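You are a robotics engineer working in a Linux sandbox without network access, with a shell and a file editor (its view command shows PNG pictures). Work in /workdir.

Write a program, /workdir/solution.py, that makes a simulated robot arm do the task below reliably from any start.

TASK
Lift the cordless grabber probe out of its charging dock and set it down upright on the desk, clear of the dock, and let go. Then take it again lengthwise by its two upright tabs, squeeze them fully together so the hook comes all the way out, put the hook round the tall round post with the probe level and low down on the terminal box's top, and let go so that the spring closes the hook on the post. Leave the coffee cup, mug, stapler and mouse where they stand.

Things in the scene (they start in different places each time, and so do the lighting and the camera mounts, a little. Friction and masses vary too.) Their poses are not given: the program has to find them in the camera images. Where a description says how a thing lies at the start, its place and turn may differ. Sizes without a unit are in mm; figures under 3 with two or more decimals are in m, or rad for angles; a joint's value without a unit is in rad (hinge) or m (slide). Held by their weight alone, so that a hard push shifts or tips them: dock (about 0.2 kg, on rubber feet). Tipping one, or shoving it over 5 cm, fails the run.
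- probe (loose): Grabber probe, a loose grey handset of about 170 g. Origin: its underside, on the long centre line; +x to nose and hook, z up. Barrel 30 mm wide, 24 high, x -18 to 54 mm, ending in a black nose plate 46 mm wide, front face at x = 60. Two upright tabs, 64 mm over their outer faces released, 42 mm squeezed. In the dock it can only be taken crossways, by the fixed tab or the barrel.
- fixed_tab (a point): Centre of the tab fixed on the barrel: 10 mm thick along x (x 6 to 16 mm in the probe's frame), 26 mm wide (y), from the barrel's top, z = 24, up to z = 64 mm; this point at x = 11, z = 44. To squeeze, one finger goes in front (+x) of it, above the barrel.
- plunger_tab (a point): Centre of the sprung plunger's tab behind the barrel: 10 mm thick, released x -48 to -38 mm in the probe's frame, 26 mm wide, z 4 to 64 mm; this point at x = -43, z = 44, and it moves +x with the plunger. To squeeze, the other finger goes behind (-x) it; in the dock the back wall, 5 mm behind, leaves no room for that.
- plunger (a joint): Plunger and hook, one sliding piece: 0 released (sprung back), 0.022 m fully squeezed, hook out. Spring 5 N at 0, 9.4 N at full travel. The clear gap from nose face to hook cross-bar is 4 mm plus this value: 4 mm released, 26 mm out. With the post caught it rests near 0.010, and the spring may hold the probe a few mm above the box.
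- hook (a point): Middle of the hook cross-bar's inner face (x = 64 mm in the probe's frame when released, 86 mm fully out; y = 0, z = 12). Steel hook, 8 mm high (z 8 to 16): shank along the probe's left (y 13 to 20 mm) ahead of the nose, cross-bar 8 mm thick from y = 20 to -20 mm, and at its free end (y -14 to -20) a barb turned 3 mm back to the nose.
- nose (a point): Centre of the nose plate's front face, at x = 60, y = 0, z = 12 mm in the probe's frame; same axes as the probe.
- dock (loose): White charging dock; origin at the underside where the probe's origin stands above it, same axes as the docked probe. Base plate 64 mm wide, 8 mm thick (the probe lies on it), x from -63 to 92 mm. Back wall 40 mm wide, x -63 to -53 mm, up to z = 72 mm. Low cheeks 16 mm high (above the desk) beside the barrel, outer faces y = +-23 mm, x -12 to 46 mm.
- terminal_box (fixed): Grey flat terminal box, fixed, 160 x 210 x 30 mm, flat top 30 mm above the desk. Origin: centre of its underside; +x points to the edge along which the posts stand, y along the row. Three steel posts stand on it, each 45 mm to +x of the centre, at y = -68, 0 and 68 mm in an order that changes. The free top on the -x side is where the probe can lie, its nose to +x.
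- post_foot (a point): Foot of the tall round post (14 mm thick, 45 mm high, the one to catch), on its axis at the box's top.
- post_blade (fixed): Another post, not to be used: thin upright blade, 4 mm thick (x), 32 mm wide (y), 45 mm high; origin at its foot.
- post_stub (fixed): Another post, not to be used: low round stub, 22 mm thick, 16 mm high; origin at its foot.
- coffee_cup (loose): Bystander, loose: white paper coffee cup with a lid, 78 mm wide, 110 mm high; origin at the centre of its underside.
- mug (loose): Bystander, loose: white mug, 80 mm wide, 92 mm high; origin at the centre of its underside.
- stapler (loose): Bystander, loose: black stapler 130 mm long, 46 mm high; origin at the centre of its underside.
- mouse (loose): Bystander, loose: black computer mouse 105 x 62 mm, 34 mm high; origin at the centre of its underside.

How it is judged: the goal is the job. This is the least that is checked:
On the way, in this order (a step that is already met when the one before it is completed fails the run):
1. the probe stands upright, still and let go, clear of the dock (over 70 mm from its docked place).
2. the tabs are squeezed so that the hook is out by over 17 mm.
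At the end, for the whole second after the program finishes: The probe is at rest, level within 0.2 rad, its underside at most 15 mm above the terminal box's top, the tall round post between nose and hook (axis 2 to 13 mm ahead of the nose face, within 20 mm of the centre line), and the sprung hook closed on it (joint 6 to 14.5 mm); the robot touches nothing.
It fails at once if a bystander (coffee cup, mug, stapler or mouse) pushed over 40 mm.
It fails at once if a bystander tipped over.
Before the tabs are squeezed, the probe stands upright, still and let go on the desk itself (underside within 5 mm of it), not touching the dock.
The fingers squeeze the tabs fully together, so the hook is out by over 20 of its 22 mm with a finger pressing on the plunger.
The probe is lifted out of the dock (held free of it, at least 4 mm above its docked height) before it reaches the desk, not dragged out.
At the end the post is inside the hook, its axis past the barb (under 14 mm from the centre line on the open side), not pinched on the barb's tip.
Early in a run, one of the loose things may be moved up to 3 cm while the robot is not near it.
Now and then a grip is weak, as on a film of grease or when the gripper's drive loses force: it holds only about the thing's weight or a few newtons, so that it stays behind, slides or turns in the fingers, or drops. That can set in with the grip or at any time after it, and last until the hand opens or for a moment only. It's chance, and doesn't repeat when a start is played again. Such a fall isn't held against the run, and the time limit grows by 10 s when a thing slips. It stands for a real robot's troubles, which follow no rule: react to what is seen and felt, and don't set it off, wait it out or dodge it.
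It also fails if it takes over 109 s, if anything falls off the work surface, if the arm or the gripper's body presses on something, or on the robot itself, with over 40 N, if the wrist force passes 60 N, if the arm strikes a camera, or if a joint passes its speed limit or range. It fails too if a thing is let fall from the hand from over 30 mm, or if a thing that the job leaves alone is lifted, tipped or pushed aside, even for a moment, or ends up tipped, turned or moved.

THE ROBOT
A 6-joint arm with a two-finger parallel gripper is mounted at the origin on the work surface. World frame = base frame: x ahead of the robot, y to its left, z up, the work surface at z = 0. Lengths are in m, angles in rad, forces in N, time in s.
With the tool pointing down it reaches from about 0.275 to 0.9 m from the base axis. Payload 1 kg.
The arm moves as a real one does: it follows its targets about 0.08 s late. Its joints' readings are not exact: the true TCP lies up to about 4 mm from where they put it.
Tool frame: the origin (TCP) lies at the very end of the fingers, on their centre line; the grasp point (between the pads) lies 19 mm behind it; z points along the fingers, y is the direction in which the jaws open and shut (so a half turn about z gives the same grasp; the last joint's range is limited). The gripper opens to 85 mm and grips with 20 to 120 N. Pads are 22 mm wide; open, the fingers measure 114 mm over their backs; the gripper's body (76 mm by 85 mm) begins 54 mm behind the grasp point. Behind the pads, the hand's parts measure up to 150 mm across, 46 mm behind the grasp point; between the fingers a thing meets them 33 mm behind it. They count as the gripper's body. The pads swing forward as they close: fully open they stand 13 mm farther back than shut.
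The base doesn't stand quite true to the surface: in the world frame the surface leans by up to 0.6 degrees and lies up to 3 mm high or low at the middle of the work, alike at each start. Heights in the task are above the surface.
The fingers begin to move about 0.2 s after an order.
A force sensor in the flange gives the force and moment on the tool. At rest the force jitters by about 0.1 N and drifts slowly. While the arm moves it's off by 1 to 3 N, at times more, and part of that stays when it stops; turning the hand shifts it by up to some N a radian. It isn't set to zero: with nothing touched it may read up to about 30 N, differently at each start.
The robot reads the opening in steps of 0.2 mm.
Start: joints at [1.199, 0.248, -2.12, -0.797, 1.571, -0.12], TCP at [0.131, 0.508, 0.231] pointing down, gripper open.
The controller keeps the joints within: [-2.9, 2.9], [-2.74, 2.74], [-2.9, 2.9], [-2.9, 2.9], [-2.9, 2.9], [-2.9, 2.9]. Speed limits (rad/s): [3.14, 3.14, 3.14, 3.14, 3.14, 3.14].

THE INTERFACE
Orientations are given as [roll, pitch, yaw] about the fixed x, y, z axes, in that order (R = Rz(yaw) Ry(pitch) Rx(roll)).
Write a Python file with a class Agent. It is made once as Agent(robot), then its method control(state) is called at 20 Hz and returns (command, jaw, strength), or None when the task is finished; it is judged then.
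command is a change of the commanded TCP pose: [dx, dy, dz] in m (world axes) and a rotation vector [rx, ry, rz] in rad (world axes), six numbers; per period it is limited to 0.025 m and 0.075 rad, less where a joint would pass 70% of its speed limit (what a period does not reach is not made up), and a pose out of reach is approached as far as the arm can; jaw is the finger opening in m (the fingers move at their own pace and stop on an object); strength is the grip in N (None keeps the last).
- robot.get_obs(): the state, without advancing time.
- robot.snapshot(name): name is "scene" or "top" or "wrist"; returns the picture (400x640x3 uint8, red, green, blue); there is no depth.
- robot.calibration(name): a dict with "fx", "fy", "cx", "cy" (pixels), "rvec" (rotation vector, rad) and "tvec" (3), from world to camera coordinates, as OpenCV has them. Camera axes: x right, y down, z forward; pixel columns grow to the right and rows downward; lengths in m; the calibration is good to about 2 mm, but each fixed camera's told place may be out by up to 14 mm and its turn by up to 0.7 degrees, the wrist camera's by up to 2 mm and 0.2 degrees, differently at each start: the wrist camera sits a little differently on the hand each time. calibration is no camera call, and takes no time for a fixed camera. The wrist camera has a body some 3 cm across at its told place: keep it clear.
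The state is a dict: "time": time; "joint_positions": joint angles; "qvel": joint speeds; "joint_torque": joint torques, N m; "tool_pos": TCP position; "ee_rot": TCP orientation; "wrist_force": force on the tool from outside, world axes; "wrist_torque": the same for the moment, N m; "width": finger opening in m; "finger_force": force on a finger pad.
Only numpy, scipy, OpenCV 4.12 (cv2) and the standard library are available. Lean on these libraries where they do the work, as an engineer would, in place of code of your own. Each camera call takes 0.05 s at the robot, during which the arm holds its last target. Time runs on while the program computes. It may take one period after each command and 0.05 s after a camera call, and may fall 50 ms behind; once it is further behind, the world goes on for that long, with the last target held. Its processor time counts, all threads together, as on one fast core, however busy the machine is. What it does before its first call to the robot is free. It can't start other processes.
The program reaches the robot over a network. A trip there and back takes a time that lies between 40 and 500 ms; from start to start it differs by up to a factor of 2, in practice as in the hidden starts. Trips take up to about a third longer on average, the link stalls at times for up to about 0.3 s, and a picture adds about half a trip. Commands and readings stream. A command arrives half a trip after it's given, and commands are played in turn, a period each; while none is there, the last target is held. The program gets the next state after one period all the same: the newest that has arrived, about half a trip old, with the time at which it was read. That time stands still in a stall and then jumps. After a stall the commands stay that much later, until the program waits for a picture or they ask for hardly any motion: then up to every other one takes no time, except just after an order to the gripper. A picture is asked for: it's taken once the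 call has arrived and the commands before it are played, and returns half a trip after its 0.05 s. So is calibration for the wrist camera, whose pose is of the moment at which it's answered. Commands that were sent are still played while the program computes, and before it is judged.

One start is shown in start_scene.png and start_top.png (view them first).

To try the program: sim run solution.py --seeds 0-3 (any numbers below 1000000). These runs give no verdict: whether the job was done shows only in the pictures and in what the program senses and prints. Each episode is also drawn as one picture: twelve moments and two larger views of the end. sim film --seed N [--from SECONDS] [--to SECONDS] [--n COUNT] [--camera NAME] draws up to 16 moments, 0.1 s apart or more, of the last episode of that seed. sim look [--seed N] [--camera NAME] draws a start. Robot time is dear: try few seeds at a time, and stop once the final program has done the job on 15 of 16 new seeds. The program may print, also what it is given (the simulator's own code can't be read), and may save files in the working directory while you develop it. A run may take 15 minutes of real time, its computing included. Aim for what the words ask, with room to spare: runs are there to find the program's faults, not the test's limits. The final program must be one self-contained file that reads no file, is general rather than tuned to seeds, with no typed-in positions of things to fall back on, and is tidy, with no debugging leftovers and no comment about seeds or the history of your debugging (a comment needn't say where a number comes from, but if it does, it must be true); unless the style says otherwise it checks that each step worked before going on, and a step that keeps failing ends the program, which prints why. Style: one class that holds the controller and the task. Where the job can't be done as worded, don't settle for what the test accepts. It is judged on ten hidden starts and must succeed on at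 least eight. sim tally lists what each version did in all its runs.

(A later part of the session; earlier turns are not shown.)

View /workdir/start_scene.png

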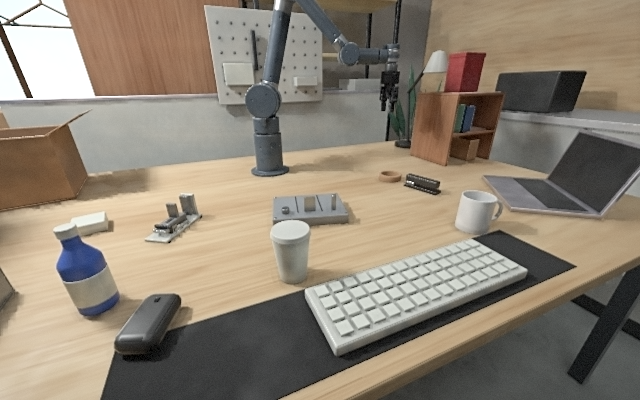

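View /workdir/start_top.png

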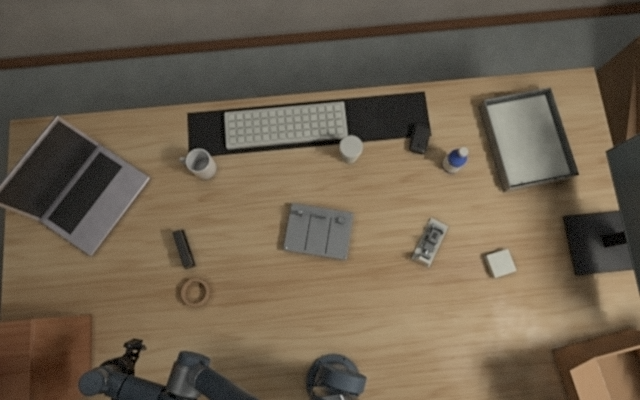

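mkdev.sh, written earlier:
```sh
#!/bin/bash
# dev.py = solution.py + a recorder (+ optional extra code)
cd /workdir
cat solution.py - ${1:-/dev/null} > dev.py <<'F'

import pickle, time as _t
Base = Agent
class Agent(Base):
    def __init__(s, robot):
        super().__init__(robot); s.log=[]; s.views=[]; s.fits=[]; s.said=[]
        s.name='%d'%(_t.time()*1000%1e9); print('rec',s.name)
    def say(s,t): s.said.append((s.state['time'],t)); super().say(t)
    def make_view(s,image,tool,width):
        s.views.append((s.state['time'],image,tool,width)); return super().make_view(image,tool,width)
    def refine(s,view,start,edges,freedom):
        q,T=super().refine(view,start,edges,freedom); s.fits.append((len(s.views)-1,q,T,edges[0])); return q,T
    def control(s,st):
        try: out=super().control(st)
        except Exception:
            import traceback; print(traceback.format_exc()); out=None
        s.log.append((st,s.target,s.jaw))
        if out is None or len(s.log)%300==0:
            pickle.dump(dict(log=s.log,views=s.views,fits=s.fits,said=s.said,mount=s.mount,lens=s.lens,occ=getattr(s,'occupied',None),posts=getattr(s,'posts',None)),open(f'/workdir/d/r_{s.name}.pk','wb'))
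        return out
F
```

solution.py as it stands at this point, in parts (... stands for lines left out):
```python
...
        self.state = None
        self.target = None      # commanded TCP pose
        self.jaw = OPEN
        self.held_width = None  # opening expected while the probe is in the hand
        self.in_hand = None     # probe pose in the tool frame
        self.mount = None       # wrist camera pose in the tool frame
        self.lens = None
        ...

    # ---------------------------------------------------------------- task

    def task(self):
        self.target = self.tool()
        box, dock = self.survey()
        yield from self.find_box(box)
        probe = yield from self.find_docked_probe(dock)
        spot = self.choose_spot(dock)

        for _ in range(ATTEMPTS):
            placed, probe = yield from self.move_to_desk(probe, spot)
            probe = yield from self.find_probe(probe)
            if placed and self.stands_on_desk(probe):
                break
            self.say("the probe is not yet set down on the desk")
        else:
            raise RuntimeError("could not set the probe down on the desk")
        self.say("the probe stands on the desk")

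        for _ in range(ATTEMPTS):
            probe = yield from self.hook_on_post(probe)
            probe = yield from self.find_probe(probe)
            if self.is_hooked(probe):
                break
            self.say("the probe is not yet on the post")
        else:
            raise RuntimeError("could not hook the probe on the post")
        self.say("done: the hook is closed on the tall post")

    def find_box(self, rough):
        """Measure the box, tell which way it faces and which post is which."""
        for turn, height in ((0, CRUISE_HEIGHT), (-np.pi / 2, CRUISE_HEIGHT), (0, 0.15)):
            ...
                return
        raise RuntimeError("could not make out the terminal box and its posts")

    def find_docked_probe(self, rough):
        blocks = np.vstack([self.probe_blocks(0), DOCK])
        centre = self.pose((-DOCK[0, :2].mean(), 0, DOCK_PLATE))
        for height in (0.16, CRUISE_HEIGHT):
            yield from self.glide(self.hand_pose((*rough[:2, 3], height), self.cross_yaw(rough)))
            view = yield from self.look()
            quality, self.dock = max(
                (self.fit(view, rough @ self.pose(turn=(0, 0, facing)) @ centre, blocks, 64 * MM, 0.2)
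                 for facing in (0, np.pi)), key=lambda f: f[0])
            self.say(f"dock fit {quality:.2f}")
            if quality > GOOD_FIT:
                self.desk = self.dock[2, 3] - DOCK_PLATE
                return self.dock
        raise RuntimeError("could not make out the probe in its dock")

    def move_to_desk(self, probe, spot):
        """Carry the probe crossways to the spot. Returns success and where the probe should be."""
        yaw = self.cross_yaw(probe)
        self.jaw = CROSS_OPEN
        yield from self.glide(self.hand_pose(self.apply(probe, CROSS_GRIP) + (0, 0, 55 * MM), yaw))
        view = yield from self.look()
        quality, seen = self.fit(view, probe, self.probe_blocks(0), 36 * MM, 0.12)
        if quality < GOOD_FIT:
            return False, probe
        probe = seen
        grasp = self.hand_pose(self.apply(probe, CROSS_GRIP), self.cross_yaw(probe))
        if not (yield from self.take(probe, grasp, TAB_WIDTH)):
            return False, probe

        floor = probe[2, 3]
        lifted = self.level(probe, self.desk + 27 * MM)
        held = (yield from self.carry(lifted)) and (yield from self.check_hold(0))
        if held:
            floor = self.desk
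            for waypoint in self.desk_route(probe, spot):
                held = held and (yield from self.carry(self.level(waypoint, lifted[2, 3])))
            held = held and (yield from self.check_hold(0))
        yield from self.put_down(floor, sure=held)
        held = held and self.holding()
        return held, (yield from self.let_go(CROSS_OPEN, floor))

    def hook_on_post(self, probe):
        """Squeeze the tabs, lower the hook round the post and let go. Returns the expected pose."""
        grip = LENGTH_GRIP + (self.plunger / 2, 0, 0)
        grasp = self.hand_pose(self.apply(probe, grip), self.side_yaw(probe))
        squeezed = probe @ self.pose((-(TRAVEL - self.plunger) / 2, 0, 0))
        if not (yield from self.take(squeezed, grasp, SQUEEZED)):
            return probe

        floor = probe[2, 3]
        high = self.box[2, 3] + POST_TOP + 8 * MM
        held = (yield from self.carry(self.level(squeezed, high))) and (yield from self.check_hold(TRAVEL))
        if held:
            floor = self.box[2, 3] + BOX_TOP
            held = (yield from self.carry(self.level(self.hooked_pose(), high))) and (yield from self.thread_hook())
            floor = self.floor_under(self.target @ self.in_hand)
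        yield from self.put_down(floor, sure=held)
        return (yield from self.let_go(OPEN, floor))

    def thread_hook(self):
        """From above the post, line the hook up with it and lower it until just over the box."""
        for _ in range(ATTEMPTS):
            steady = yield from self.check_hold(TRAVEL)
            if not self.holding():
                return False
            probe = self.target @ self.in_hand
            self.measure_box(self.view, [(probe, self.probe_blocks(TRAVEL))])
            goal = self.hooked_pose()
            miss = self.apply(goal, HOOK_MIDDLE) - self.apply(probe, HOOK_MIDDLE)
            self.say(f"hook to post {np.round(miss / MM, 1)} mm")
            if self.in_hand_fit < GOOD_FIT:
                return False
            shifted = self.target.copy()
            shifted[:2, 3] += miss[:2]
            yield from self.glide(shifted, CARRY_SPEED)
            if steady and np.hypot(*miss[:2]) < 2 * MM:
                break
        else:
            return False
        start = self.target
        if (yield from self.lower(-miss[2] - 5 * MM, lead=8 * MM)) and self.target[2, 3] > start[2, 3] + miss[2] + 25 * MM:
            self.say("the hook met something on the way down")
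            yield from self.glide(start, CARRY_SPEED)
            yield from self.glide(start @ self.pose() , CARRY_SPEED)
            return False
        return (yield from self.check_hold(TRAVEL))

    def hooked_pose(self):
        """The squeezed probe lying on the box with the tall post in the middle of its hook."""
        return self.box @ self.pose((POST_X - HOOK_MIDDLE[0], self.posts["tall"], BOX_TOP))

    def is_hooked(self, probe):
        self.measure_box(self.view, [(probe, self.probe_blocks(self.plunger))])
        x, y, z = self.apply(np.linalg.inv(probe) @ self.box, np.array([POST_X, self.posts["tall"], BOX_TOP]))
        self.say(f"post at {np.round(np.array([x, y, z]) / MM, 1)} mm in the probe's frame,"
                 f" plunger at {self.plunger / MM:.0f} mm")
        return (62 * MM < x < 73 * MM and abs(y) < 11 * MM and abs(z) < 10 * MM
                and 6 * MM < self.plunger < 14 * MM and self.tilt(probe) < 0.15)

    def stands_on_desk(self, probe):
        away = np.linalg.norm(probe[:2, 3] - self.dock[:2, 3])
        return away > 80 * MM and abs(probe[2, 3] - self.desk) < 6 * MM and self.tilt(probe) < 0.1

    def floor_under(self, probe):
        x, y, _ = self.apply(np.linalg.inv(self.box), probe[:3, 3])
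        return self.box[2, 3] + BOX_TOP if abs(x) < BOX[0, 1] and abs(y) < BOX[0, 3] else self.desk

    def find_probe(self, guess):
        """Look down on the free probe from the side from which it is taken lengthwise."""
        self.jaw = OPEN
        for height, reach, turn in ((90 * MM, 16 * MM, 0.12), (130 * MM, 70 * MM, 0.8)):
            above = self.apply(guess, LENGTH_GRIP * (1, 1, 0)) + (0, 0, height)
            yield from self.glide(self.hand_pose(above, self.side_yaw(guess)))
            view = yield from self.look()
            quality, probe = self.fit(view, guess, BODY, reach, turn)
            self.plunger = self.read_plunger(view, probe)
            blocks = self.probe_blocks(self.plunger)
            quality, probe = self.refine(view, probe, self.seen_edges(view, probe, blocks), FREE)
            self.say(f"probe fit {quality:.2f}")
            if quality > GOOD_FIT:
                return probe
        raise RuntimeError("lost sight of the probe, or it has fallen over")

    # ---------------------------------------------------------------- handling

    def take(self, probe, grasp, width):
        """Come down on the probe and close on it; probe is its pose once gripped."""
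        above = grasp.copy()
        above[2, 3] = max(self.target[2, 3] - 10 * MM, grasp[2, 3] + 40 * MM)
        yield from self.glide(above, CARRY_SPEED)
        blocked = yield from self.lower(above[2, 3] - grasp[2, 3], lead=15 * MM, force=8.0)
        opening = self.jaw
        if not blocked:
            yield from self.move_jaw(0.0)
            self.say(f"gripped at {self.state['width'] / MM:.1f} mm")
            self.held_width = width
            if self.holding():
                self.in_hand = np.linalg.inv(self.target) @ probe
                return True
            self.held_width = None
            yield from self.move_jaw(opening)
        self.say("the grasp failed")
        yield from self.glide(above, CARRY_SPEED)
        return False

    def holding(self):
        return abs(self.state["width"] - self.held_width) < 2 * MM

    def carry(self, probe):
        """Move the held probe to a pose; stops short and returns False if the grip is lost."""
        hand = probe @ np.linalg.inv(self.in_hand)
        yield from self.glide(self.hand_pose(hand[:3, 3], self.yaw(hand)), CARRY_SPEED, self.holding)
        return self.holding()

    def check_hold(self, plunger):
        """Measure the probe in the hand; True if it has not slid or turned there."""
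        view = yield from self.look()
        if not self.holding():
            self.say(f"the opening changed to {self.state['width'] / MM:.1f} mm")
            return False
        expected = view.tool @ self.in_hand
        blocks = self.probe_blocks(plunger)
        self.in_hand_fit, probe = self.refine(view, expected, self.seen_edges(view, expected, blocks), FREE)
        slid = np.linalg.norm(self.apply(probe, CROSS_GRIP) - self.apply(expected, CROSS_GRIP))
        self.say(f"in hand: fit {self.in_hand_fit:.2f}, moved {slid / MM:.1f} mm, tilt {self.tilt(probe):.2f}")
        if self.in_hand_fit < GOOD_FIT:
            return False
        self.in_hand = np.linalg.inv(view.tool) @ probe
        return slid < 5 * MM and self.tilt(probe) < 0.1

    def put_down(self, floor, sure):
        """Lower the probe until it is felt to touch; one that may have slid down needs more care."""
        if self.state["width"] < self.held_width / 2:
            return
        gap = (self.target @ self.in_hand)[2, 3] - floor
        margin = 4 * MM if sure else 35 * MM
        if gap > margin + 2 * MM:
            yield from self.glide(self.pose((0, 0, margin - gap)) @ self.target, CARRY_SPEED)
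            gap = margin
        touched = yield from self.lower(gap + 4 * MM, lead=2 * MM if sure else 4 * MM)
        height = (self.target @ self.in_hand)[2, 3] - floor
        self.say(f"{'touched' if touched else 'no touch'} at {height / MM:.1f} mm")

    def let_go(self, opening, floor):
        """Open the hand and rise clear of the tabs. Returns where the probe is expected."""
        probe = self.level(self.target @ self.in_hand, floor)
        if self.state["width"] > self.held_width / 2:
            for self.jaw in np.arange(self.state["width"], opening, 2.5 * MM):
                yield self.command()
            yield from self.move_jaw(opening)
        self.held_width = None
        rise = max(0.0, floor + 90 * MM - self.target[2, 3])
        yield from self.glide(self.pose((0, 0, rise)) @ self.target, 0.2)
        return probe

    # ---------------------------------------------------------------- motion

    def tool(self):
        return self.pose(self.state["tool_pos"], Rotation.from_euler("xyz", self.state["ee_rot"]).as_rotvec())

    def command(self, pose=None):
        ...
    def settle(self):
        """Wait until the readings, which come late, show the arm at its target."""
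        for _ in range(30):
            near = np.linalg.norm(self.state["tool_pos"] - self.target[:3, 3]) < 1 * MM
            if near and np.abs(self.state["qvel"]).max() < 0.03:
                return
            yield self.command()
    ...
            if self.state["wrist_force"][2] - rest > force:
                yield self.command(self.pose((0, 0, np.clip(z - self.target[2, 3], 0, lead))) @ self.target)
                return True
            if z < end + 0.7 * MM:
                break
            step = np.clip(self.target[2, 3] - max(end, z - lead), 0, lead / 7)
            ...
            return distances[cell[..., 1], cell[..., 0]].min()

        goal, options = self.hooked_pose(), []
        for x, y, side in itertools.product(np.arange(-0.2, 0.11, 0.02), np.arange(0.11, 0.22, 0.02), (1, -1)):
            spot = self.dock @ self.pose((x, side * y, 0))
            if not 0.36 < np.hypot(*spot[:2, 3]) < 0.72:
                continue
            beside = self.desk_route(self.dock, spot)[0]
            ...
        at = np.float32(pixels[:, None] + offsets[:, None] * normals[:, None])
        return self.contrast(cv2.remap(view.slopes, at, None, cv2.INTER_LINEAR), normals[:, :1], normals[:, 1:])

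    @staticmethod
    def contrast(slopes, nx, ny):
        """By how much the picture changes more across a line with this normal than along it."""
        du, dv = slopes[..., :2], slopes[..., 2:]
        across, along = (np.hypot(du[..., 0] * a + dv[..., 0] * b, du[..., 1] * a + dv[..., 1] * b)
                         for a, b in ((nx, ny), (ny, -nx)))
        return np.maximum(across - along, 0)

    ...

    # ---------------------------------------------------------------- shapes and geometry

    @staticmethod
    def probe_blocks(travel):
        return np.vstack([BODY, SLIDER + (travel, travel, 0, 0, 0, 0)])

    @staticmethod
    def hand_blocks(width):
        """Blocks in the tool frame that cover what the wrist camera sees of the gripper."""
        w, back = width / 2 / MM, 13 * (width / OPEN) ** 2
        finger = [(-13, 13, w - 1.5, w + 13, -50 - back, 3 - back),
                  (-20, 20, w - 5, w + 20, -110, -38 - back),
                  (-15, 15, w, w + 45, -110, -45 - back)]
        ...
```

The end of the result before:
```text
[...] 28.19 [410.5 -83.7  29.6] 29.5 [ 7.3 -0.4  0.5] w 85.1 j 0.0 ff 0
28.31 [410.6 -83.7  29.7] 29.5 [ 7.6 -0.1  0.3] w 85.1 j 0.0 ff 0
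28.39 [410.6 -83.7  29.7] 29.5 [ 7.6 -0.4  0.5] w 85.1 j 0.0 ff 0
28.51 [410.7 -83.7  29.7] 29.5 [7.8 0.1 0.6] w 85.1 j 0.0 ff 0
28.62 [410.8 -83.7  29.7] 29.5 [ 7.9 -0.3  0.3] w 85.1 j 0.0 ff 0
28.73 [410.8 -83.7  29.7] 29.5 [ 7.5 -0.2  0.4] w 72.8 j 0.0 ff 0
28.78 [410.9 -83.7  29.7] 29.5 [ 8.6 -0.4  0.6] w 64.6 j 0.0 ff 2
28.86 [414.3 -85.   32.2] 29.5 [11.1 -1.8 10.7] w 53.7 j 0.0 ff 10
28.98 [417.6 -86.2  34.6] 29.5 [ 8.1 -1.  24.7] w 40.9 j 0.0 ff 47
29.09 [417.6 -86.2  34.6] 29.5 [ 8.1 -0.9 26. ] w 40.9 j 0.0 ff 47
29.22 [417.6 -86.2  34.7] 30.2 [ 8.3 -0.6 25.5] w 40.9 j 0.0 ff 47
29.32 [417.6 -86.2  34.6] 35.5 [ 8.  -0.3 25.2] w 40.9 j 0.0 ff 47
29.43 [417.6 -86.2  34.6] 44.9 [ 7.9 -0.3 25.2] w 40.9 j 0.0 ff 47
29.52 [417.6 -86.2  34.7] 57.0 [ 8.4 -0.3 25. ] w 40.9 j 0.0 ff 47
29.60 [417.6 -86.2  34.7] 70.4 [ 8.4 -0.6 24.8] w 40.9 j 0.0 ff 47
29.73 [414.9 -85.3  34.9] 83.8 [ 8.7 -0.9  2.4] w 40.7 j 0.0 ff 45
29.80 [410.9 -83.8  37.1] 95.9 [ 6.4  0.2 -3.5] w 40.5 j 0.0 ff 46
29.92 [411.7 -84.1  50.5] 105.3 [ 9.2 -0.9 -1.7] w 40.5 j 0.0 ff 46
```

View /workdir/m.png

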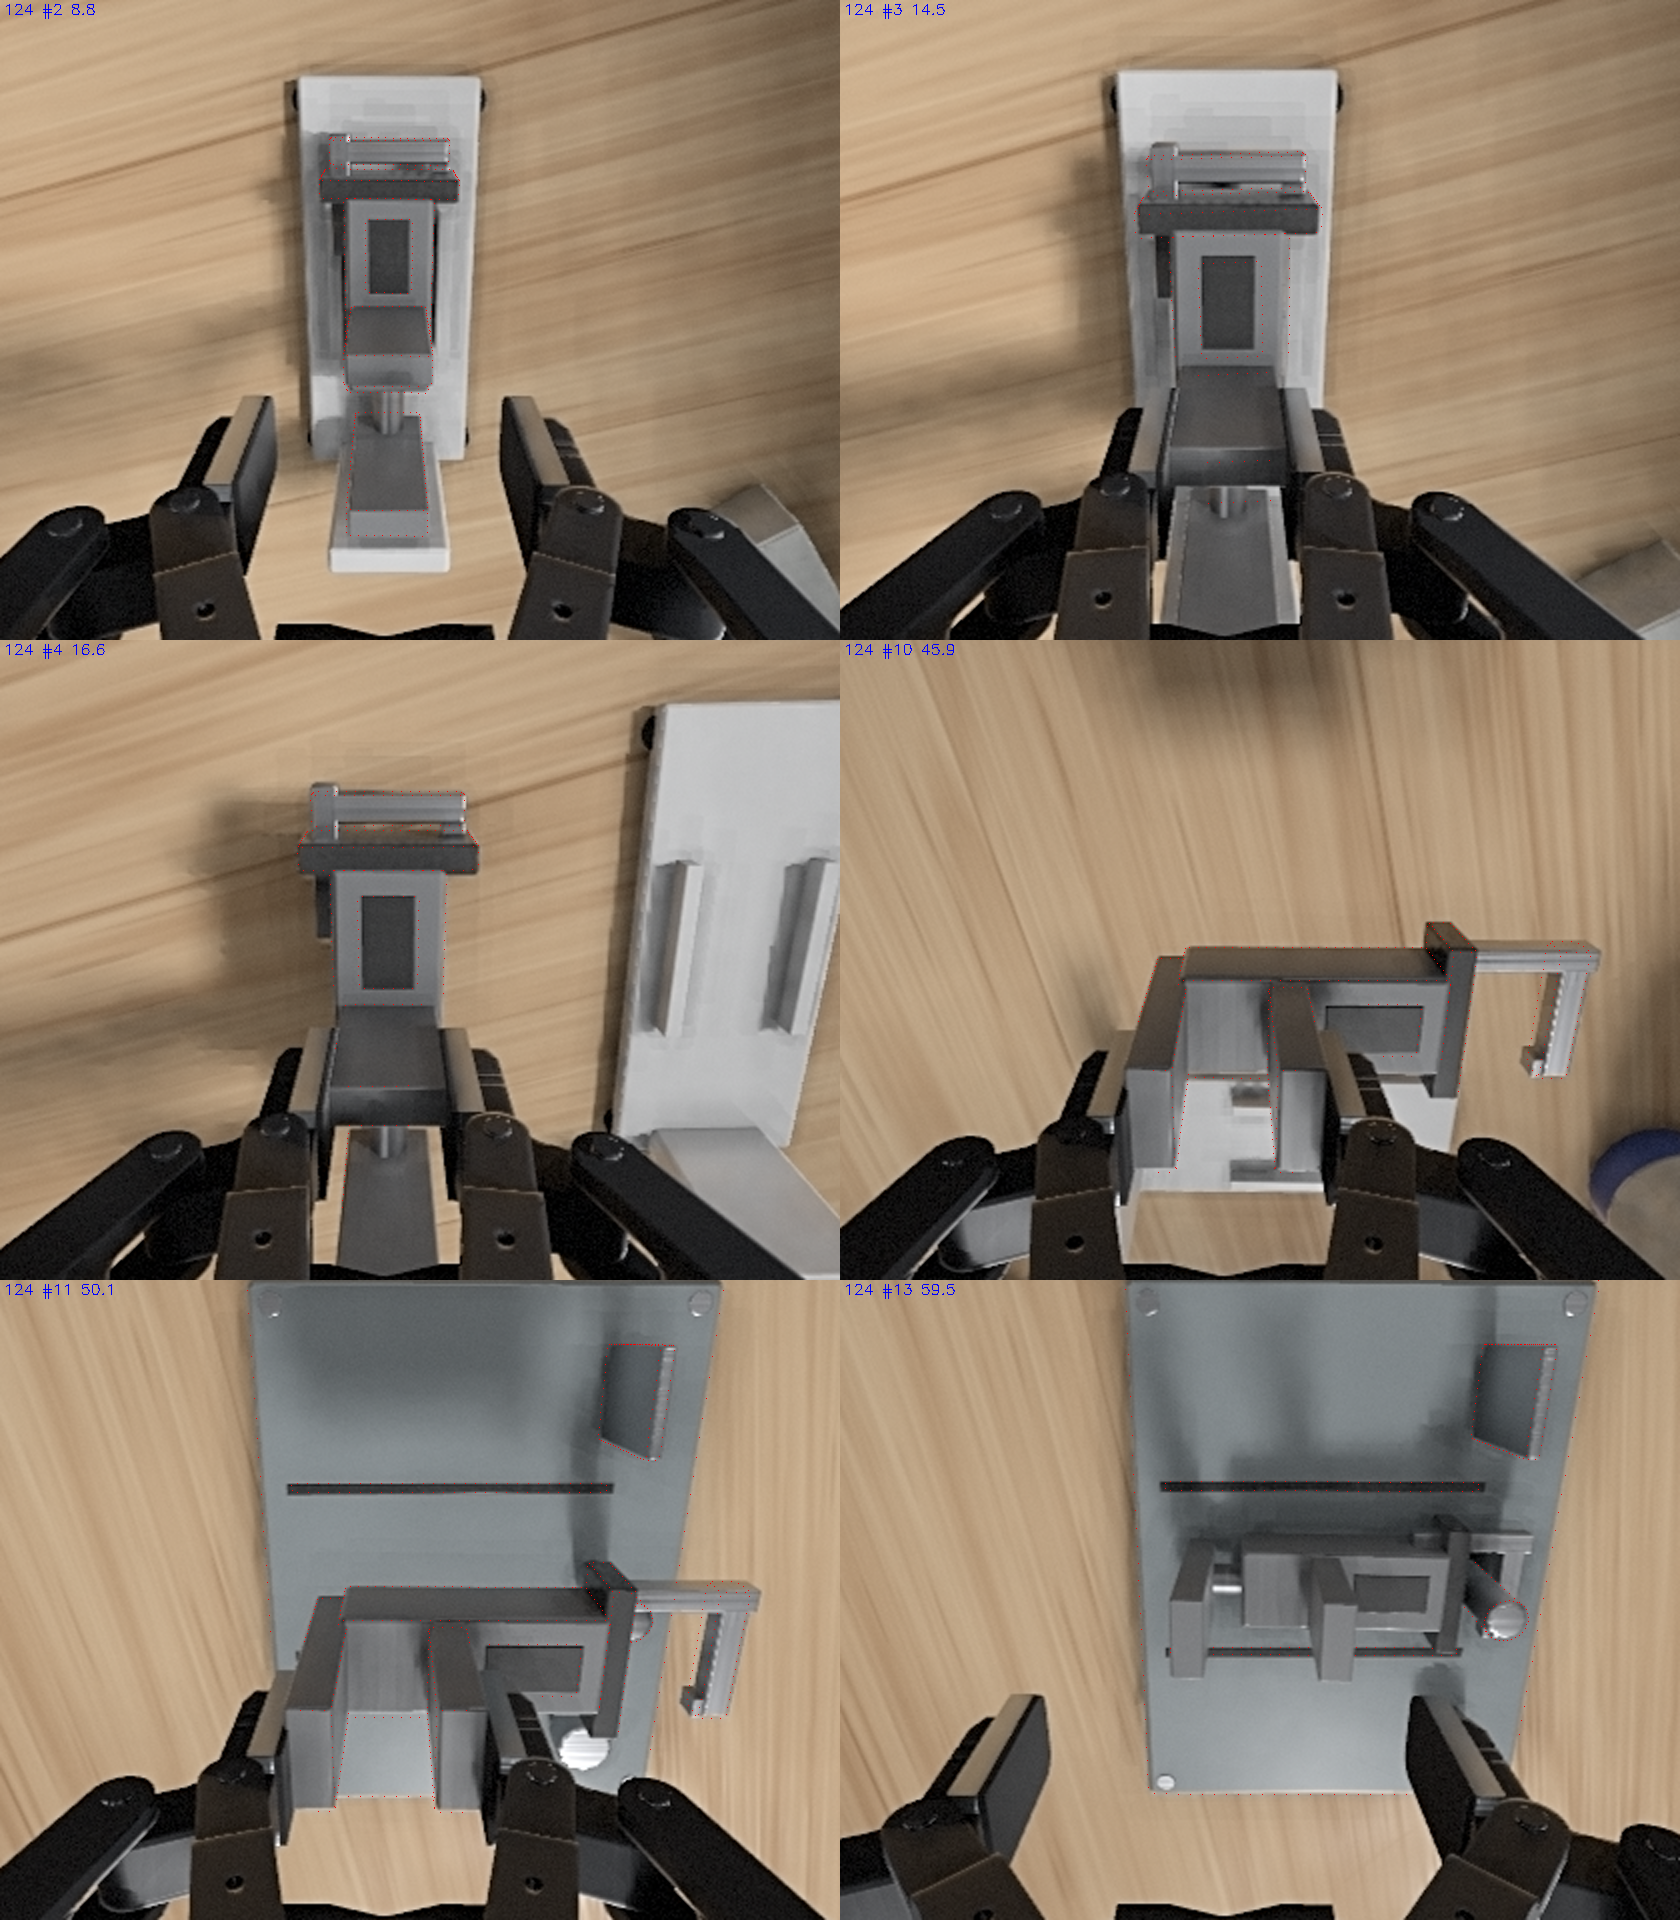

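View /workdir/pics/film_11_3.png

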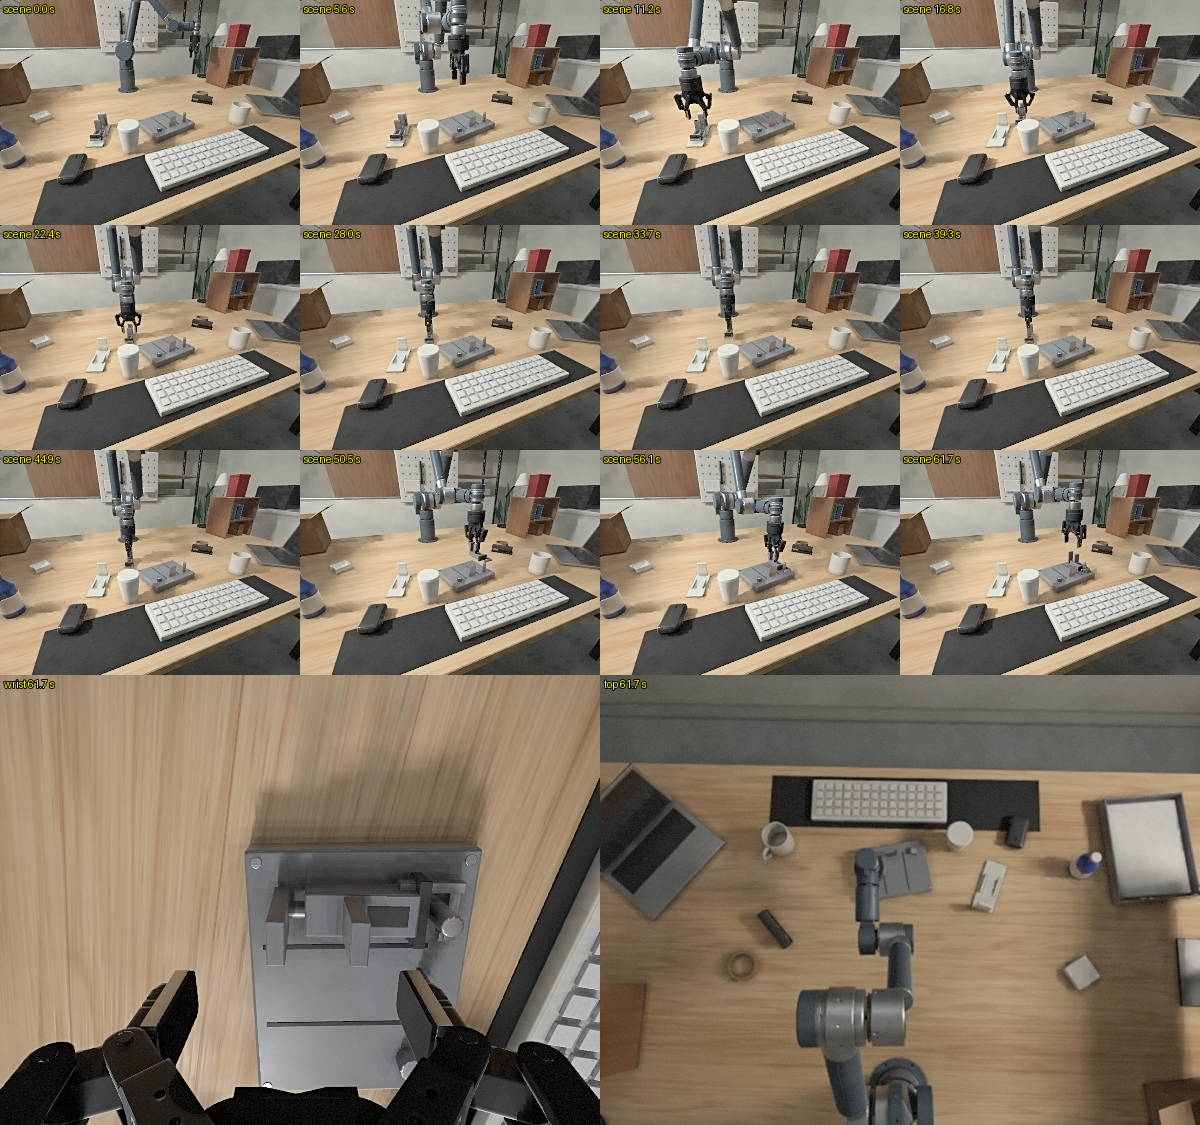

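```bash
cd /workdir; python3 - <<'E'
s=open('solution.py').read()
a=s.index("    def task(self):"); b=s.index("    def find_box(self")
s=s[:a]+'''    def task(self):
        self.target = self.tool()
        box, dock = self.survey()
        yield from self.find_box(box)
        probe = yield from self.find_docked_probe(dock)
        spot = self.choose_spot(dock)

        for _ in range(ATTEMPTS):
            placed, probe = yield from self.move_to_desk(probe, spot)
            probe = yield from self.find_probe(probe, lengthwise=placed)
            if placed and self.stands_on_desk(probe):
                break
            self.say("the probe is not yet set down on the desk")
        else:
            raise RuntimeError("could not set the probe down on the desk")
        self.say("the probe stands on the desk")

        for _ in range(ATTEMPTS):
            probe = yield from self.hook_on_post(probe)
            probe = yield from self.find_probe(probe, lengthwise=True)
            if self.is_hooked(probe):
                break
            self.say("the probe is not yet on the post")
        else:
            raise RuntimeError("could not hook the probe on the post")
        self.say("done: the hook is closed on the tall post")

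'''+s[b:]
a=s.index("    def find_docked_probe"); b=s.index("    # ---------------------------------------------------------------- motion")
s=s[:a]+'''    def find_docked_probe(self, rough):
        """Find the dock and which way it faces, then measure the probe in it from close by."""
        blocks = np.vstack([self.probe_blocks(0), DOCK])
        centre = self.pose((-DOCK[0, :2].mean(), 0, DOCK_PLATE))
        for height in (0.16, CRUISE_HEIGHT):
            yield from self.glide(self.hand_pose((*rough[:2, 3], height), self.cross_yaw(rough)))
            view = yield from self.look()
            quality, dock = max(
                (self.fit(view, rough @ self.pose(turn=(0, 0, facing)) @ centre, blocks, 64 * MM, 0.24)
                 for facing in (0, np.pi)), key=lambda f: f[0])
            self.say(f"dock fit {quality:.2f}")
            if quality > GOOD_FIT:
                self.desk = dock[2, 3] - DOCK_PLATE
                self.dock = yield from self.find_probe(dock, lengthwise=False)
                self.dock = self.level(self.dock, dock[2, 3])
                return self.dock
        raise RuntimeError("could not make out the probe in its dock")

    def find_probe(self, guess, lengthwise):
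        """Look down on the free probe, with the hand turned and opened for taking it."""
        self.jaw = OPEN if lengthwise else CROSS_OPEN
        grip, hand_yaw = (LENGTH_GRIP, self.side_yaw) if lengthwise else (CROSS_GRIP, self.cross_yaw)
        for height, reach, turn in ((90 * MM, 30 * MM, 0.16), (130 * MM, 70 * MM, 0.8)):
            above = self.apply(guess, grip * (1, 1, 0)) + (0, 0, height)
            yield from self.glide(self.hand_pose(above, hand_yaw(guess)))
            view = yield from self.look()
            quality, probe = self.fit(view, guess, BODY, reach, turn)
            self.plunger = self.read_plunger(view, probe)
            blocks = self.probe_blocks(self.plunger)
            quality, probe = self.refine(view, probe, self.seen_edges(view, probe, blocks), FREE)
            self.say(f"probe fit {quality:.2f}")
            if quality > GOOD_FIT:
                return probe
        raise RuntimeError("lost sight of the probe, or it has fallen over")

    def move_to_desk(self, probe, spot):
        """Carry the probe crossways to the spot. Returns success and where the probe should be."""
        grasp = self.hand_pose(self.apply(probe, CROSS_GRIP), self.cross_yaw(probe))
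        if not (yield from self.take(probe, grasp, TAB_WIDTH, TAB_WIDTH)):
            return False, probe
        floor, height = probe[2, 3], self.desk + 28 * MM
        yield from self.carry(self.level(probe, height))
        held = yield from self.check_hold()
        if held:
            for waypoint in self.desk_route(probe, spot):
                yield from self.carry(self.level(waypoint, height))
            held = yield from self.check_hold()
            floor = self.desk
        return held, (yield from self.put_down(floor, CROSS_OPEN))

    def hook_on_post(self, probe):
        """Squeeze the tabs, lower the hook round the post and let go. Returns the expected pose."""
        grasp = self.hand_pose(self.apply(probe, LENGTH_GRIP + (self.plunger / 2, 0, 0)), self.side_yaw(probe))
        stroke = TRAVEL - self.plunger
        squeezed = probe @ self.pose((-stroke / 2, 0, 0))
        if not (yield from self.take(squeezed, grasp, SQUEEZED + stroke, SQUEEZED)):
            return probe
        floor = probe[2, 3]
        yield from self.carry(self.over_posts(squeezed))
        if (yield from self.check_hold()):
            yield from self.carry(self.over_posts(self.waiting_pose()))
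            if not (yield from self.thread_hook()):
                yield from self.carry(self.over_posts(self.target @ self.in_hand))
                yield from self.carry(self.over_posts(self.waiting_pose()))
            yield from self.check_hold()
            floor = self.floor_under(self.last_held)
        return (yield from self.put_down(floor, OPEN))

    def thread_hook(self):
        """Line the hook up over the post and lower it until the probe is just above the box."""
        for _ in range(ATTEMPTS):
            if not (yield from self.check_hold()):
                return False
            probe = self.target @ self.in_hand
            self.measure_box(self.view, [(probe, self.probe_blocks(TRAVEL))])
            miss = self.apply(self.hooked_pose(), HOOK_MIDDLE) - self.apply(probe, HOOK_MIDDLE)
            self.say(f"hook to post {np.round(miss / MM, 1)} mm")
            yield from self.glide(self.pose((*miss[:2], 0)) @ self.target, CARRY_SPEED)
            if np.hypot(*miss[:2]) < 2.5 * MM:
                end = self.target[2, 3] + miss[2] + 6 * MM
                blocked = yield from self.lower(self.target[2, 3] - end, lead=8 * MM)
                return not (blocked and self.target[2, 3] > end + 25 * MM)
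        return False

    def hooked_pose(self):
        """The squeezed probe lying on the box with the tall post in the middle of its hook."""
        return self.box @ self.pose((POST_X - HOOK_MIDDLE[0], self.posts["tall"], BOX_TOP))

    def waiting_pose(self):
        """Just short of the post, where the probe can be put down on the box if need be."""
        return self.hooked_pose() @ self.pose((-35 * MM, 0, 0))

    def over_posts(self, probe):
        return self.level(probe, self.box[2, 3] + POST_TOP + 6 * MM)

    def floor_under(self, probe):
        x, y, _ = self.apply(np.linalg.inv(self.box), self.apply(probe, CROSS_GRIP))
        return self.box[2, 3] + BOX_TOP if abs(x) < BOX[0, 1] and abs(y) < BOX[0, 3] else self.desk

    def stands_on_desk(self, probe):
        away = np.linalg.norm(probe[:2, 3] - self.dock[:2, 3])
        return away > 80 * MM and abs(probe[2, 3] - self.desk) < 6 * MM and self.tilt(probe) < 0.1

    def is_hooked(self, probe):
        if np.linalg.norm(probe[:3, 3] - self.hooked_pose()[:3, 3]) > 30 * MM:
            return False
        self.measure_box(self.view, [(probe, self.probe_blocks(self.plunger))])
        post = self.apply(np.linalg.inv(probe) @ self.box, np.array([POST_X, self.posts["tall"], BOX_TOP]))
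        self.say(f"post at {np.round(post / MM, 1)} mm in the probe's frame, plunger at {self.plunger / MM:.0f} mm")
        x, y, z = post / MM
        return 62 < x < 73 and abs(y) < 11 and abs(z) < 10 and 6 < self.plunger / MM < 14 and self.tilt(probe) < 0.15

    # ---------------------------------------------------------------- handling

    def take(self, probe, grasp, touch_width, grip_width):
        """Come down and close; probe is the pose once gripped. Returns whether the grip is right."""
        above = self.pose((0, 0, 45 * MM)) @ grasp
        yield from self.glide(above, CARRY_SPEED)
        opening = self.jaw
        if not (yield from self.lower(45 * MM, lead=20 * MM, force=8.0)):
            yield from self.close_jaw(touch_width, grip_width)
            self.say(f"gripped at {self.state['width'] / MM:.1f} mm")
            self.grip_width = grip_width
            if self.holding():
                self.in_hand = self.as_gripped = np.linalg.inv(self.target) @ probe
                self.last_held, self.measured = probe, False
                return True
            yield from self.move_jaw(opening)
        self.say("the grasp failed")
        yield from self.glide(above, CARRY_SPEED)
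        return False

    def close_jaw(self, touch_width, grip_width):
        """The pads swing forward as they squeeze, so the hand rises by as much, 3 periods behind."""
        widths = np.arange(self.jaw, grip_width - 10 * MM, -3 * MM)
        squeeze = np.clip(np.r_[[self.jaw] * 3, widths], grip_width, touch_width)
        start = self.target
        for self.jaw, width in zip(widths, squeeze):
            yield self.command(self.pose((0, 0, self.pad_setback(touch_width) - self.pad_setback(width))) @ start)
        yield from self.move_jaw(0.0)

    def holding(self):
        return abs(self.state["width"] - self.grip_width) < 2 * MM

    def in_fingers(self):
        """Whether the probe is still between the fingers, noting where it last was if so."""
        there = self.state["width"] > self.grip_width - 6 * MM
        if there:
            self.last_held = self.tool() @ self.in_hand
        return there

    def carry(self, probe):
        """Move the held probe to a pose, stopping short if it is dropped."""
        yaw = self.yaw(probe) + self.yaw(self.target) - self.yaw(self.target @ self.in_hand)
        hand = self.hand_pose(probe[:3, 3], yaw)
        hand[:3, 3] -= hand[:3, :3] @ self.in_hand[:3, 3]
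        yield from self.glide(hand, CARRY_SPEED, self.in_fingers)

    def check_hold(self):
        """Measure the probe in the hand. True if it still sits about as it was gripped."""
        view = yield from self.look()
        self.measured = False
        if not self.in_fingers():
            self.say("the probe has dropped")
            return False
        gripped = view.tool @ self.as_gripped
        pads = view.tool @ self.pose((0, 0, -19 * MM))
        starts = [pads @ self.pose(turn=(0, a, 0)) @ np.linalg.inv(pads) @ gripped for a in np.arange(-0.3, 0.31, 0.06)]
        shifts = MM * np.array(list(itertools.product(range(-6, 7, 2), np.arange(-3, 4, 1.5), range(-6, 32, 2))))
        travel = 0 if self.grip_width == TAB_WIDTH else np.clip(SQUEEZED + TRAVEL - self.state["width"], 0, TRAVEL)
        quality, probe = self.search(view, starts, shifts @ view.tool[:3, :3].T, self.probe_blocks(travel), FREE)
        slid = np.linalg.norm(self.apply(probe, CROSS_GRIP) - self.apply(gripped, CROSS_GRIP))
        self.say(f"in hand: fit {quality:.2f}, off by {slid / MM:.1f} mm, tilt {self.tilt(probe):.2f},"
                 f" opening {self.state['width'] / MM:.1f} mm")
        if quality > GOOD_FIT:
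            self.in_hand, self.measured = np.linalg.inv(view.tool) @ probe, True
        return self.measured and self.holding() and slid < 8 * MM and self.tilt(probe) < 0.1

    def put_down(self, floor, opening):
        """Lower the probe until it touches, let go and rise. Returns where the probe should be."""
        if self.in_fingers():
            probe = self.target @ self.in_hand
            underside = MM * np.array([(-18, 15, 0), (-18, -15, 0), (60, 23, 0), (60, -23, 0)])
            gaps = self.apply(probe, underside)[:, 2] - floor
            plunge = gaps.min() - (8 * MM if self.measured else 35 * MM)
            if plunge > 2 * MM:
                yield from self.glide(self.pose((0, 0, -plunge)) @ self.target, CARRY_SPEED)
            rest = (self.target @ self.in_hand)[2, 3] - floor
            touched = yield from self.lower(rest + 5 * MM, lead=3 * MM if self.measured else 6 * MM)
            self.say(f"{'touched' if touched else 'no touch'} at {((self.target @ self.in_hand)[2, 3] - floor) / MM:.1f} mm")
        if self.in_fingers():
            for self.jaw in np.arange(self.state["width"], opening, 3 * MM):
                yield self.command()
            yield from self.move_jaw(opening)
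        rise = max(0.0, floor + 90 * MM - self.target[2, 3])
        yield from self.glide(self.pose((0, 0, rise)) @ self.target, 0.2)
        return self.level(self.last_held, floor)

'''+s[b:]
s=s.replace("self.target[:3, 3]) < 1 * MM\n            if near and np.abs(self.state[\"qvel\"]).max() < 0.03","self.target[:3, 3]) < 2.5 * MM\n            if near and np.abs(self.state[\"qvel\"]).max() < 0.03")
s=s.replace("if z < end + 0.7 * MM:","if z < end + 1.2 * MM:")
s=s.replace('''    @staticmethod
    def hand_blocks(width):''','''    @staticmethod
    def pad_setback(width):
        """How far the pads stand behind their place when shut."""
        return 13 * MM * (width / OPEN) ** 2

    def hand_blocks(self, width):''').replace("13 * (width / OPEN) ** 2\n        finger","self.pad_setback(width) / MM\n        finger")
s=s.replace("""        self.held_width = None  # opening expected while the probe is in the hand
""","""        self.grip_width = None  # opening expected while the probe is in the hand
""")
s=s.replace("np.arange(-0.2, 0.11, 0.02), np.arange(0.11, 0.22, 0.02)","np.arange(-0.26, 0.11, 0.02), np.arange(0.11, 0.28, 0.02)").replace("0.36 < np.hypot","0.35 < np.hypot")
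open('solution.py','w').write(s)
E
./mkdev.sh; sim run dev.py --seeds 4-9
```

```text
seed 4: ran (46.48 s, 2.29 s of it while the program computed)
  peaks (forces smoothed over 0.04 s; joint_speed as a share of its limit): {'wrist_N': 15.25, 'joint_speed': 0.39}
  printed:
    rec 219874141
      3.6 s  box fit 0.82, tall post at y = -68 mm, margin 0.75
      3.6 s  box 0.75 moved [0.4 0.2 0.5]
      6.8 s  dock fit 0.70
      8.3 s  probe fit 0.66
      8.3 s  place on the desk [ 0.489 -0.243], room 80 mm
     12.2 s  gripped at 25.2 mm
     13.3 s  in hand: fit 0.68, off by 5.3 mm, tilt 0.05, opening 25.2 mm
     15.7 s  in hand: fit 0.73, off by 5.6 mm, tilt 0.05, opening 25.2 mm
     18.9 s  no touch at -5.0 mm
     23.2 s  probe fit 0.66
     23.2 s  the probe stands on the desk
     27.2 s  gripped at 40.7 mm
     28.9 s  in hand: fit 0.69, off by 0.7 mm, tilt 0.01, opening 40.7 mm
     34.2 s  in hand: fit 0.68, off by 1.0 mm, tilt 0.01, opening 40.7 mm
     34.2 s  box 0.73 moved [-0.7  0.4 -0. ]
     34.2 s  hook to post [ 34.2   1.5 -51.6] mm
     35.6 s  in hand: fit 0.68, off by 1.0 mm, tilt 0.01, opening 40.7 mm
     35.6 s  box 0.73 moved [ 0.5 -0.2  0.3]
     35.6 s  hook to post [  0.5  -0.4 -50.9] mm
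     40.1 s  in hand: fit 0.65, off by 0.7 mm, tilt 0.01, opening 40.7 mm
     41.8 s  touched at 0.1 mm
     44.8 s  probe fit 0.58
     44.8 s  box 0.75 moved [0.2 0.8 0.6]
     44.8 s  post at [66.5 -0.2 -0.7] mm in the probe's frame, plunger at 10 mm
     44.8 s  done: the hook is closed on the tall post
seed 5: ran (44.03 s, 2.2 s of it while the program computed)
  peaks (forces smoothed over 0.04 s; joint_speed as a share of its limit): {'wrist_N': 10.91, 'joint_speed': 0.38}
  printed:
    rec 219873986
      4.0 s  box fit 0.82, tall post at y = 0 mm, margin 0.48
      4.0 s  box 0.74 moved [0.2 0.2 0.3]
      7.6 s  dock fit 0.75
      9.0 s  probe fit 0.71
      9.0 s  place on the desk [ 0.48  -0.152], room 80 mm
     12.5 s  gripped at 25.2 mm
     13.6 s  in hand: fit 0.70, off by 4.3 mm, tilt 0.05, opening 25.2 mm
     15.9 s  in hand: fit 0.74, off by 3.7 mm, tilt 0.03, opening 25.2 mm
     18.9 s  no touch at -5.0 mm
     23.1 s  probe fit 0.70
     23.1 s  the probe stands on the desk
     26.9 s  gripped at 40.7 mm
     28.6 s  in hand: fit 0.72, off by 1.0 mm, tilt 0.01, opening 40.5 mm
     32.6 s  in hand: fit 0.70, off by 0.8 mm, tilt 0.02, opening 40.5 mm
     32.6 s  box 0.72 moved [ 0.1 -0.4  0.2]
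     32.6 s  hook to post [ 34.2   7.9 -51.2] mm
     33.9 s  in hand: fit 0.69, off by 1.4 mm, tilt 0.01, opening 40.5 mm
     33.9 s  box 0.78 moved [ 0.1 -0.1 -0.2]
     33.9 s  hook to post [  0.   -0.  -50.5] mm
     38.2 s  in hand: fit 0.65, off by 1.3 mm, tilt 0.01, opening 40.5 mm
     39.7 s  touched at 0.6 mm
     42.4 s  probe fit 0.60
     42.4 s  box 0.76 moved [ 0.1 -0.6  0.1]
     42.4 s  post at [65.6 -0.8  0.4] mm in the probe's frame, plunger at 9 mm
     42.4 s  done: the hook is closed on the tall post
seed 6: ran (44.16 s, 2.26 s of it while the program computed)
  peaks (forces smoothed over 0.04 s; joint_speed as a share of its limit): {'wrist_N': 14.69, 'joint_speed': 0.38}
  printed:
    rec 219874141
      4.1 s  box fit 0.83, tall post at y = 0 mm, margin 0.89
      4.1 s  box 0.79 moved [ 0.3 -0.1 -0. ]
      6.5 s  dock fit 0.71
      8.1 s  probe fit 0.68
      8.1 s  place on the desk [ 0.47  -0.105], room 80 mm
     11.9 s  gripped at 25.2 mm
     13.1 s  in hand: fit 0.71, off by 1.8 mm, tilt 0.02, opening 25.2 mm
     15.3 s  in hand: fit 0.74, off by 1.1 mm, tilt 0.02, opening 25.2 mm
     18.1 s  touched at 1.1 mm
     22.4 s  probe fit 0.70
     22.4 s  the probe stands on the desk
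     26.4 s  gripped at 40.5 mm
     28.0 s  in hand: fit 0.71, off by 0.9 mm, tilt 0.01, opening 40.5 mm
     32.0 s  in hand: fit 0.69, off by 2.0 mm, tilt 0.03, opening 40.5 mm
     32.0 s  box 0.76 moved [-0.7  0.1  1.1]
     32.0 s  hook to post [ 32.1  -9.4 -50.6] mm
     33.3 s  in hand: fit 0.70, off by 1.4 mm, tilt 0.02, opening 40.5 mm
     33.3 s  box 0.75 moved [ 0.6 -0.3 -0.6]
     33.3 s  hook to post [  0.7  -0.4 -51.2] mm
     38.0 s  in hand: fit 0.62, off by 1.7 mm, tilt 0.03, opening 40.5 mm
     39.6 s  touched at -1.2 mm
     42.5 s  probe fit 0.60
     42.5 s  box 0.78 moved [-0.1  0.5  0.5]
     42.5 s  post at [66.5  0.7 -1.3] mm in the probe's frame, plunger at 10 mm
     42.5 s  done: the hook is closed on the tall post
seed 7: ran (45.62 s, 2.3 s of it while the program computed)
  peaks (forces smoothed over 0.04 s; joint_speed as a share of its limit): {'wrist_N': 11.38, 'joint_speed': 0.37}
  printed:
    rec 219874153
      3.4 s  box fit 0.82, tall post at y = 68 mm, margin 0.70
      3.4 s  box 0.76 moved [ 0.2 -0.  -0. ]
      7.5 s  dock fit 0.73
      9.0 s  probe fit 0.70
      9.0 s  place on the desk [ 0.523 -0.21 ], room 80 mm
     12.6 s  gripped at 25.2 mm
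     13.7 s  in hand: fit 0.71, off by 3.6 mm, tilt 0.04, opening 25.2 mm
     15.8 s  in hand: fit 0.74, off by 2.7 mm, tilt 0.04, opening 25.2 mm
     18.5 s  touched at 2.1 mm
     22.7 s  probe fit 0.70
     22.7 s  the probe stands on the desk
     26.4 s  gripped at 40.5 mm
     28.0 s  in hand: fit 0.75, off by 1.8 mm, tilt 0.02, opening 40.5 mm
     34.6 s  in hand: fit 0.70, off by 2.2 mm, tilt 0.01, opening 40.5 mm
     34.6 s  box 0.68 moved [ 0.6 -2.1 -1.7]
     34.6 s  hook to post [ 34.5   3.2 -52.5] mm
     35.9 s  in hand: fit 0.71, off by 2.3 mm, tilt 0.01, opening 40.5 mm
     35.9 s  box 0.71 moved [-1.4 -0.5  0.1]
     35.9 s  hook to post [ -0.   -1.4 -52.1] mm
     40.0 s  in hand: fit 0.67, off by 1.9 mm, tilt 0.01, opening 40.5 mm
     41.3 s  touched at 1.7 mm
     44.0 s  probe fit 0.61
     44.0 s  box 0.75 moved [0.6 2.2 1.9]
     44.0 s  post at [66.2  3.4  1.9] mm in the probe's frame, plunger at 9 mm
     44.0 s  done: the hook is closed on the tall post
seed 8: ran (41.9 s, 2.25 s of it while the program computed)
  peaks (forces smoothed over 0.04 s; joint_speed as a share of its limit): {'wrist_N': 15.01, 'joint_speed': 0.38}
  printed:
    rec 219928934
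      3.9 s  box fit 0.82, tall post at y = 0 mm, margin 0.88
      3.9 s  box 0.77 moved [ 0.2 -0.1 -0.1]
      6.8 s  dock fit 0.72
      8.2 s  probe fit 0.68
      8.2 s  place on the desk [ 0.413 -0.217], room 80 mm
     11.5 s  gripped at 25.2 mm
     12.5 s  in hand: fit 0.69, off by 2.0 mm, tilt 0.05, opening 25.2 mm
     14.8 s  in hand: fit 0.76, off by 1.7 mm, tilt 0.00, opening 25.2 mm
     17.2 s  touched at -0.6 mm
     21.5 s  probe fit 0.71
     21.5 s  the probe stands on the desk
     25.1 s  gripped at 40.7 mm
     26.7 s  in hand: fit 0.73, off by 1.3 mm, tilt 0.01, opening 40.5 mm
     30.8 s  in hand: fit 0.70, off by 1.7 mm, tilt 0.02, opening 40.5 mm
     30.8 s  box 0.73 moved [-0.6 -0.1 -0.3]
     30.8 s  hook to post [ 33.4   6.1 -52.5] mm
     32.1 s  in hand: fit 0.70, off by 1.2 mm, tilt 0.01, opening 40.5 mm
     32.1 s  box 0.72 moved [ 0.3  0.1 -0.1]
     32.1 s  hook to post [  0.3   0.1 -52.2] mm
     36.0 s  in hand: fit 0.66, off by 1.3 mm, tilt 0.02, opening 40.5 mm
     37.5 s  touched at 0.2 mm
     40.3 s  probe fit 0.60
     40.3 s  box 0.75 moved [ 0.1 -0.1  0.3]
     40.3 s  post at [65.9 -0.5  0.9] mm in the probe's frame, plunger at 9 mm
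     40.3 s  done: the hook is closed on the tall post
seed 9: ran (65.66 s, 2.83 s of it while the program computed)
  peaks (forces smoothed over 0.04 s; joint_speed as a share of its limit): {'wrist_N': 54.22, 'joint_speed': 0.79}
  printed:
    rec 219930775
      4.9 s  box fit 0.79, tall post at y = -68 mm, margin 0.73
      4.9 s  box 0.74 moved [ 0.2 -0.1 -0.1]
      8.2 s  dock fit 0.72
      9.8 s  probe fit 0.68
      9.8 s  place on the desk [ 0.44  -0.395], room 80 mm
     13.8 s  gripped at 25.2 mm
     15.0 s  in hand: fit 0.64, off by 4.2 mm, tilt 0.07, opening 25.2 mm
     17.8 s  in hand: fit 0.70, off by 5.0 mm, tilt 0.02, opening 25.1 mm
     20.9 s  touched at 0.7 mm
     25.5 s  probe fit 0.64
     25.5 s  the probe stands on the desk
     30.1 s  gripped at 40.7 mm
     31.9 s  in hand: fit 0.70, off by 1.0 mm, tilt 0.02, opening 40.5 mm
     36.8 s  in hand: fit 0.63, off by 3.4 mm, tilt 0.16, opening 40.7 mm
     38.5 s  in hand: fit 0.62, off by 5.2 mm, tilt 0.08, opening 40.7 mm
     41.6 s  touched at 2.0 mm
     44.8 s  probe fit 0.61
     44.8 s  the probe is not yet on the post
     49.1 s  gripped at 40.5 mm
     50.6 s  in hand: fit 0.66, off by 1.5 mm, tilt 0.00, opening 40.5 mm
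     52.0 s  in hand: fit 0.67, off by 1.6 mm, tilt 0.01, opening 40.5 mm
     52.0 s  box 0.69 moved [-0.5 -0.   1.3]
     52.0 s  hook to post [ 33.7  -3.9 -50.1] mm
     53.6 s  in hand: fit 0.67, off by 1.5 mm, tilt 0.01, opening 40.5 mm
     53.6 s  box 0.71 moved [ 0.4  0.4 -0.2]
     53.6 s  hook to post [  0.5  -0.2 -49.9] mm
     58.7 s  in hand: fit 0.61, off by 1.2 mm, tilt 0.01, opening 40.5 mm
     60.9 s  touched at -0.4 mm
     64.0 s  probe fit 0.57
     64.0 s  box 0.70 moved [ 0.3 -0.2  0.4]
     64.0 s  post at [65.8 -0.3  1.8] mm in the probe's frame, plunger at 9 mm
     64.0 s  done: the hook is closed on the tall post
seed 4 drawn, picture: /workdir/pics/film_17_4.png
seed 5 drawn, picture: /workdir/pics/film_17_5.png
seed 6 drawn, picture: /workdir/pics/film_17_6.png
seed 7 drawn, picture: /workdir/pics/film_17_7.png
seed 8 drawn, picture: /workdir/pics/film_17_8.png
seed 9 drawn, picture: /workdir/pics/film_17_9.png
6 run
```

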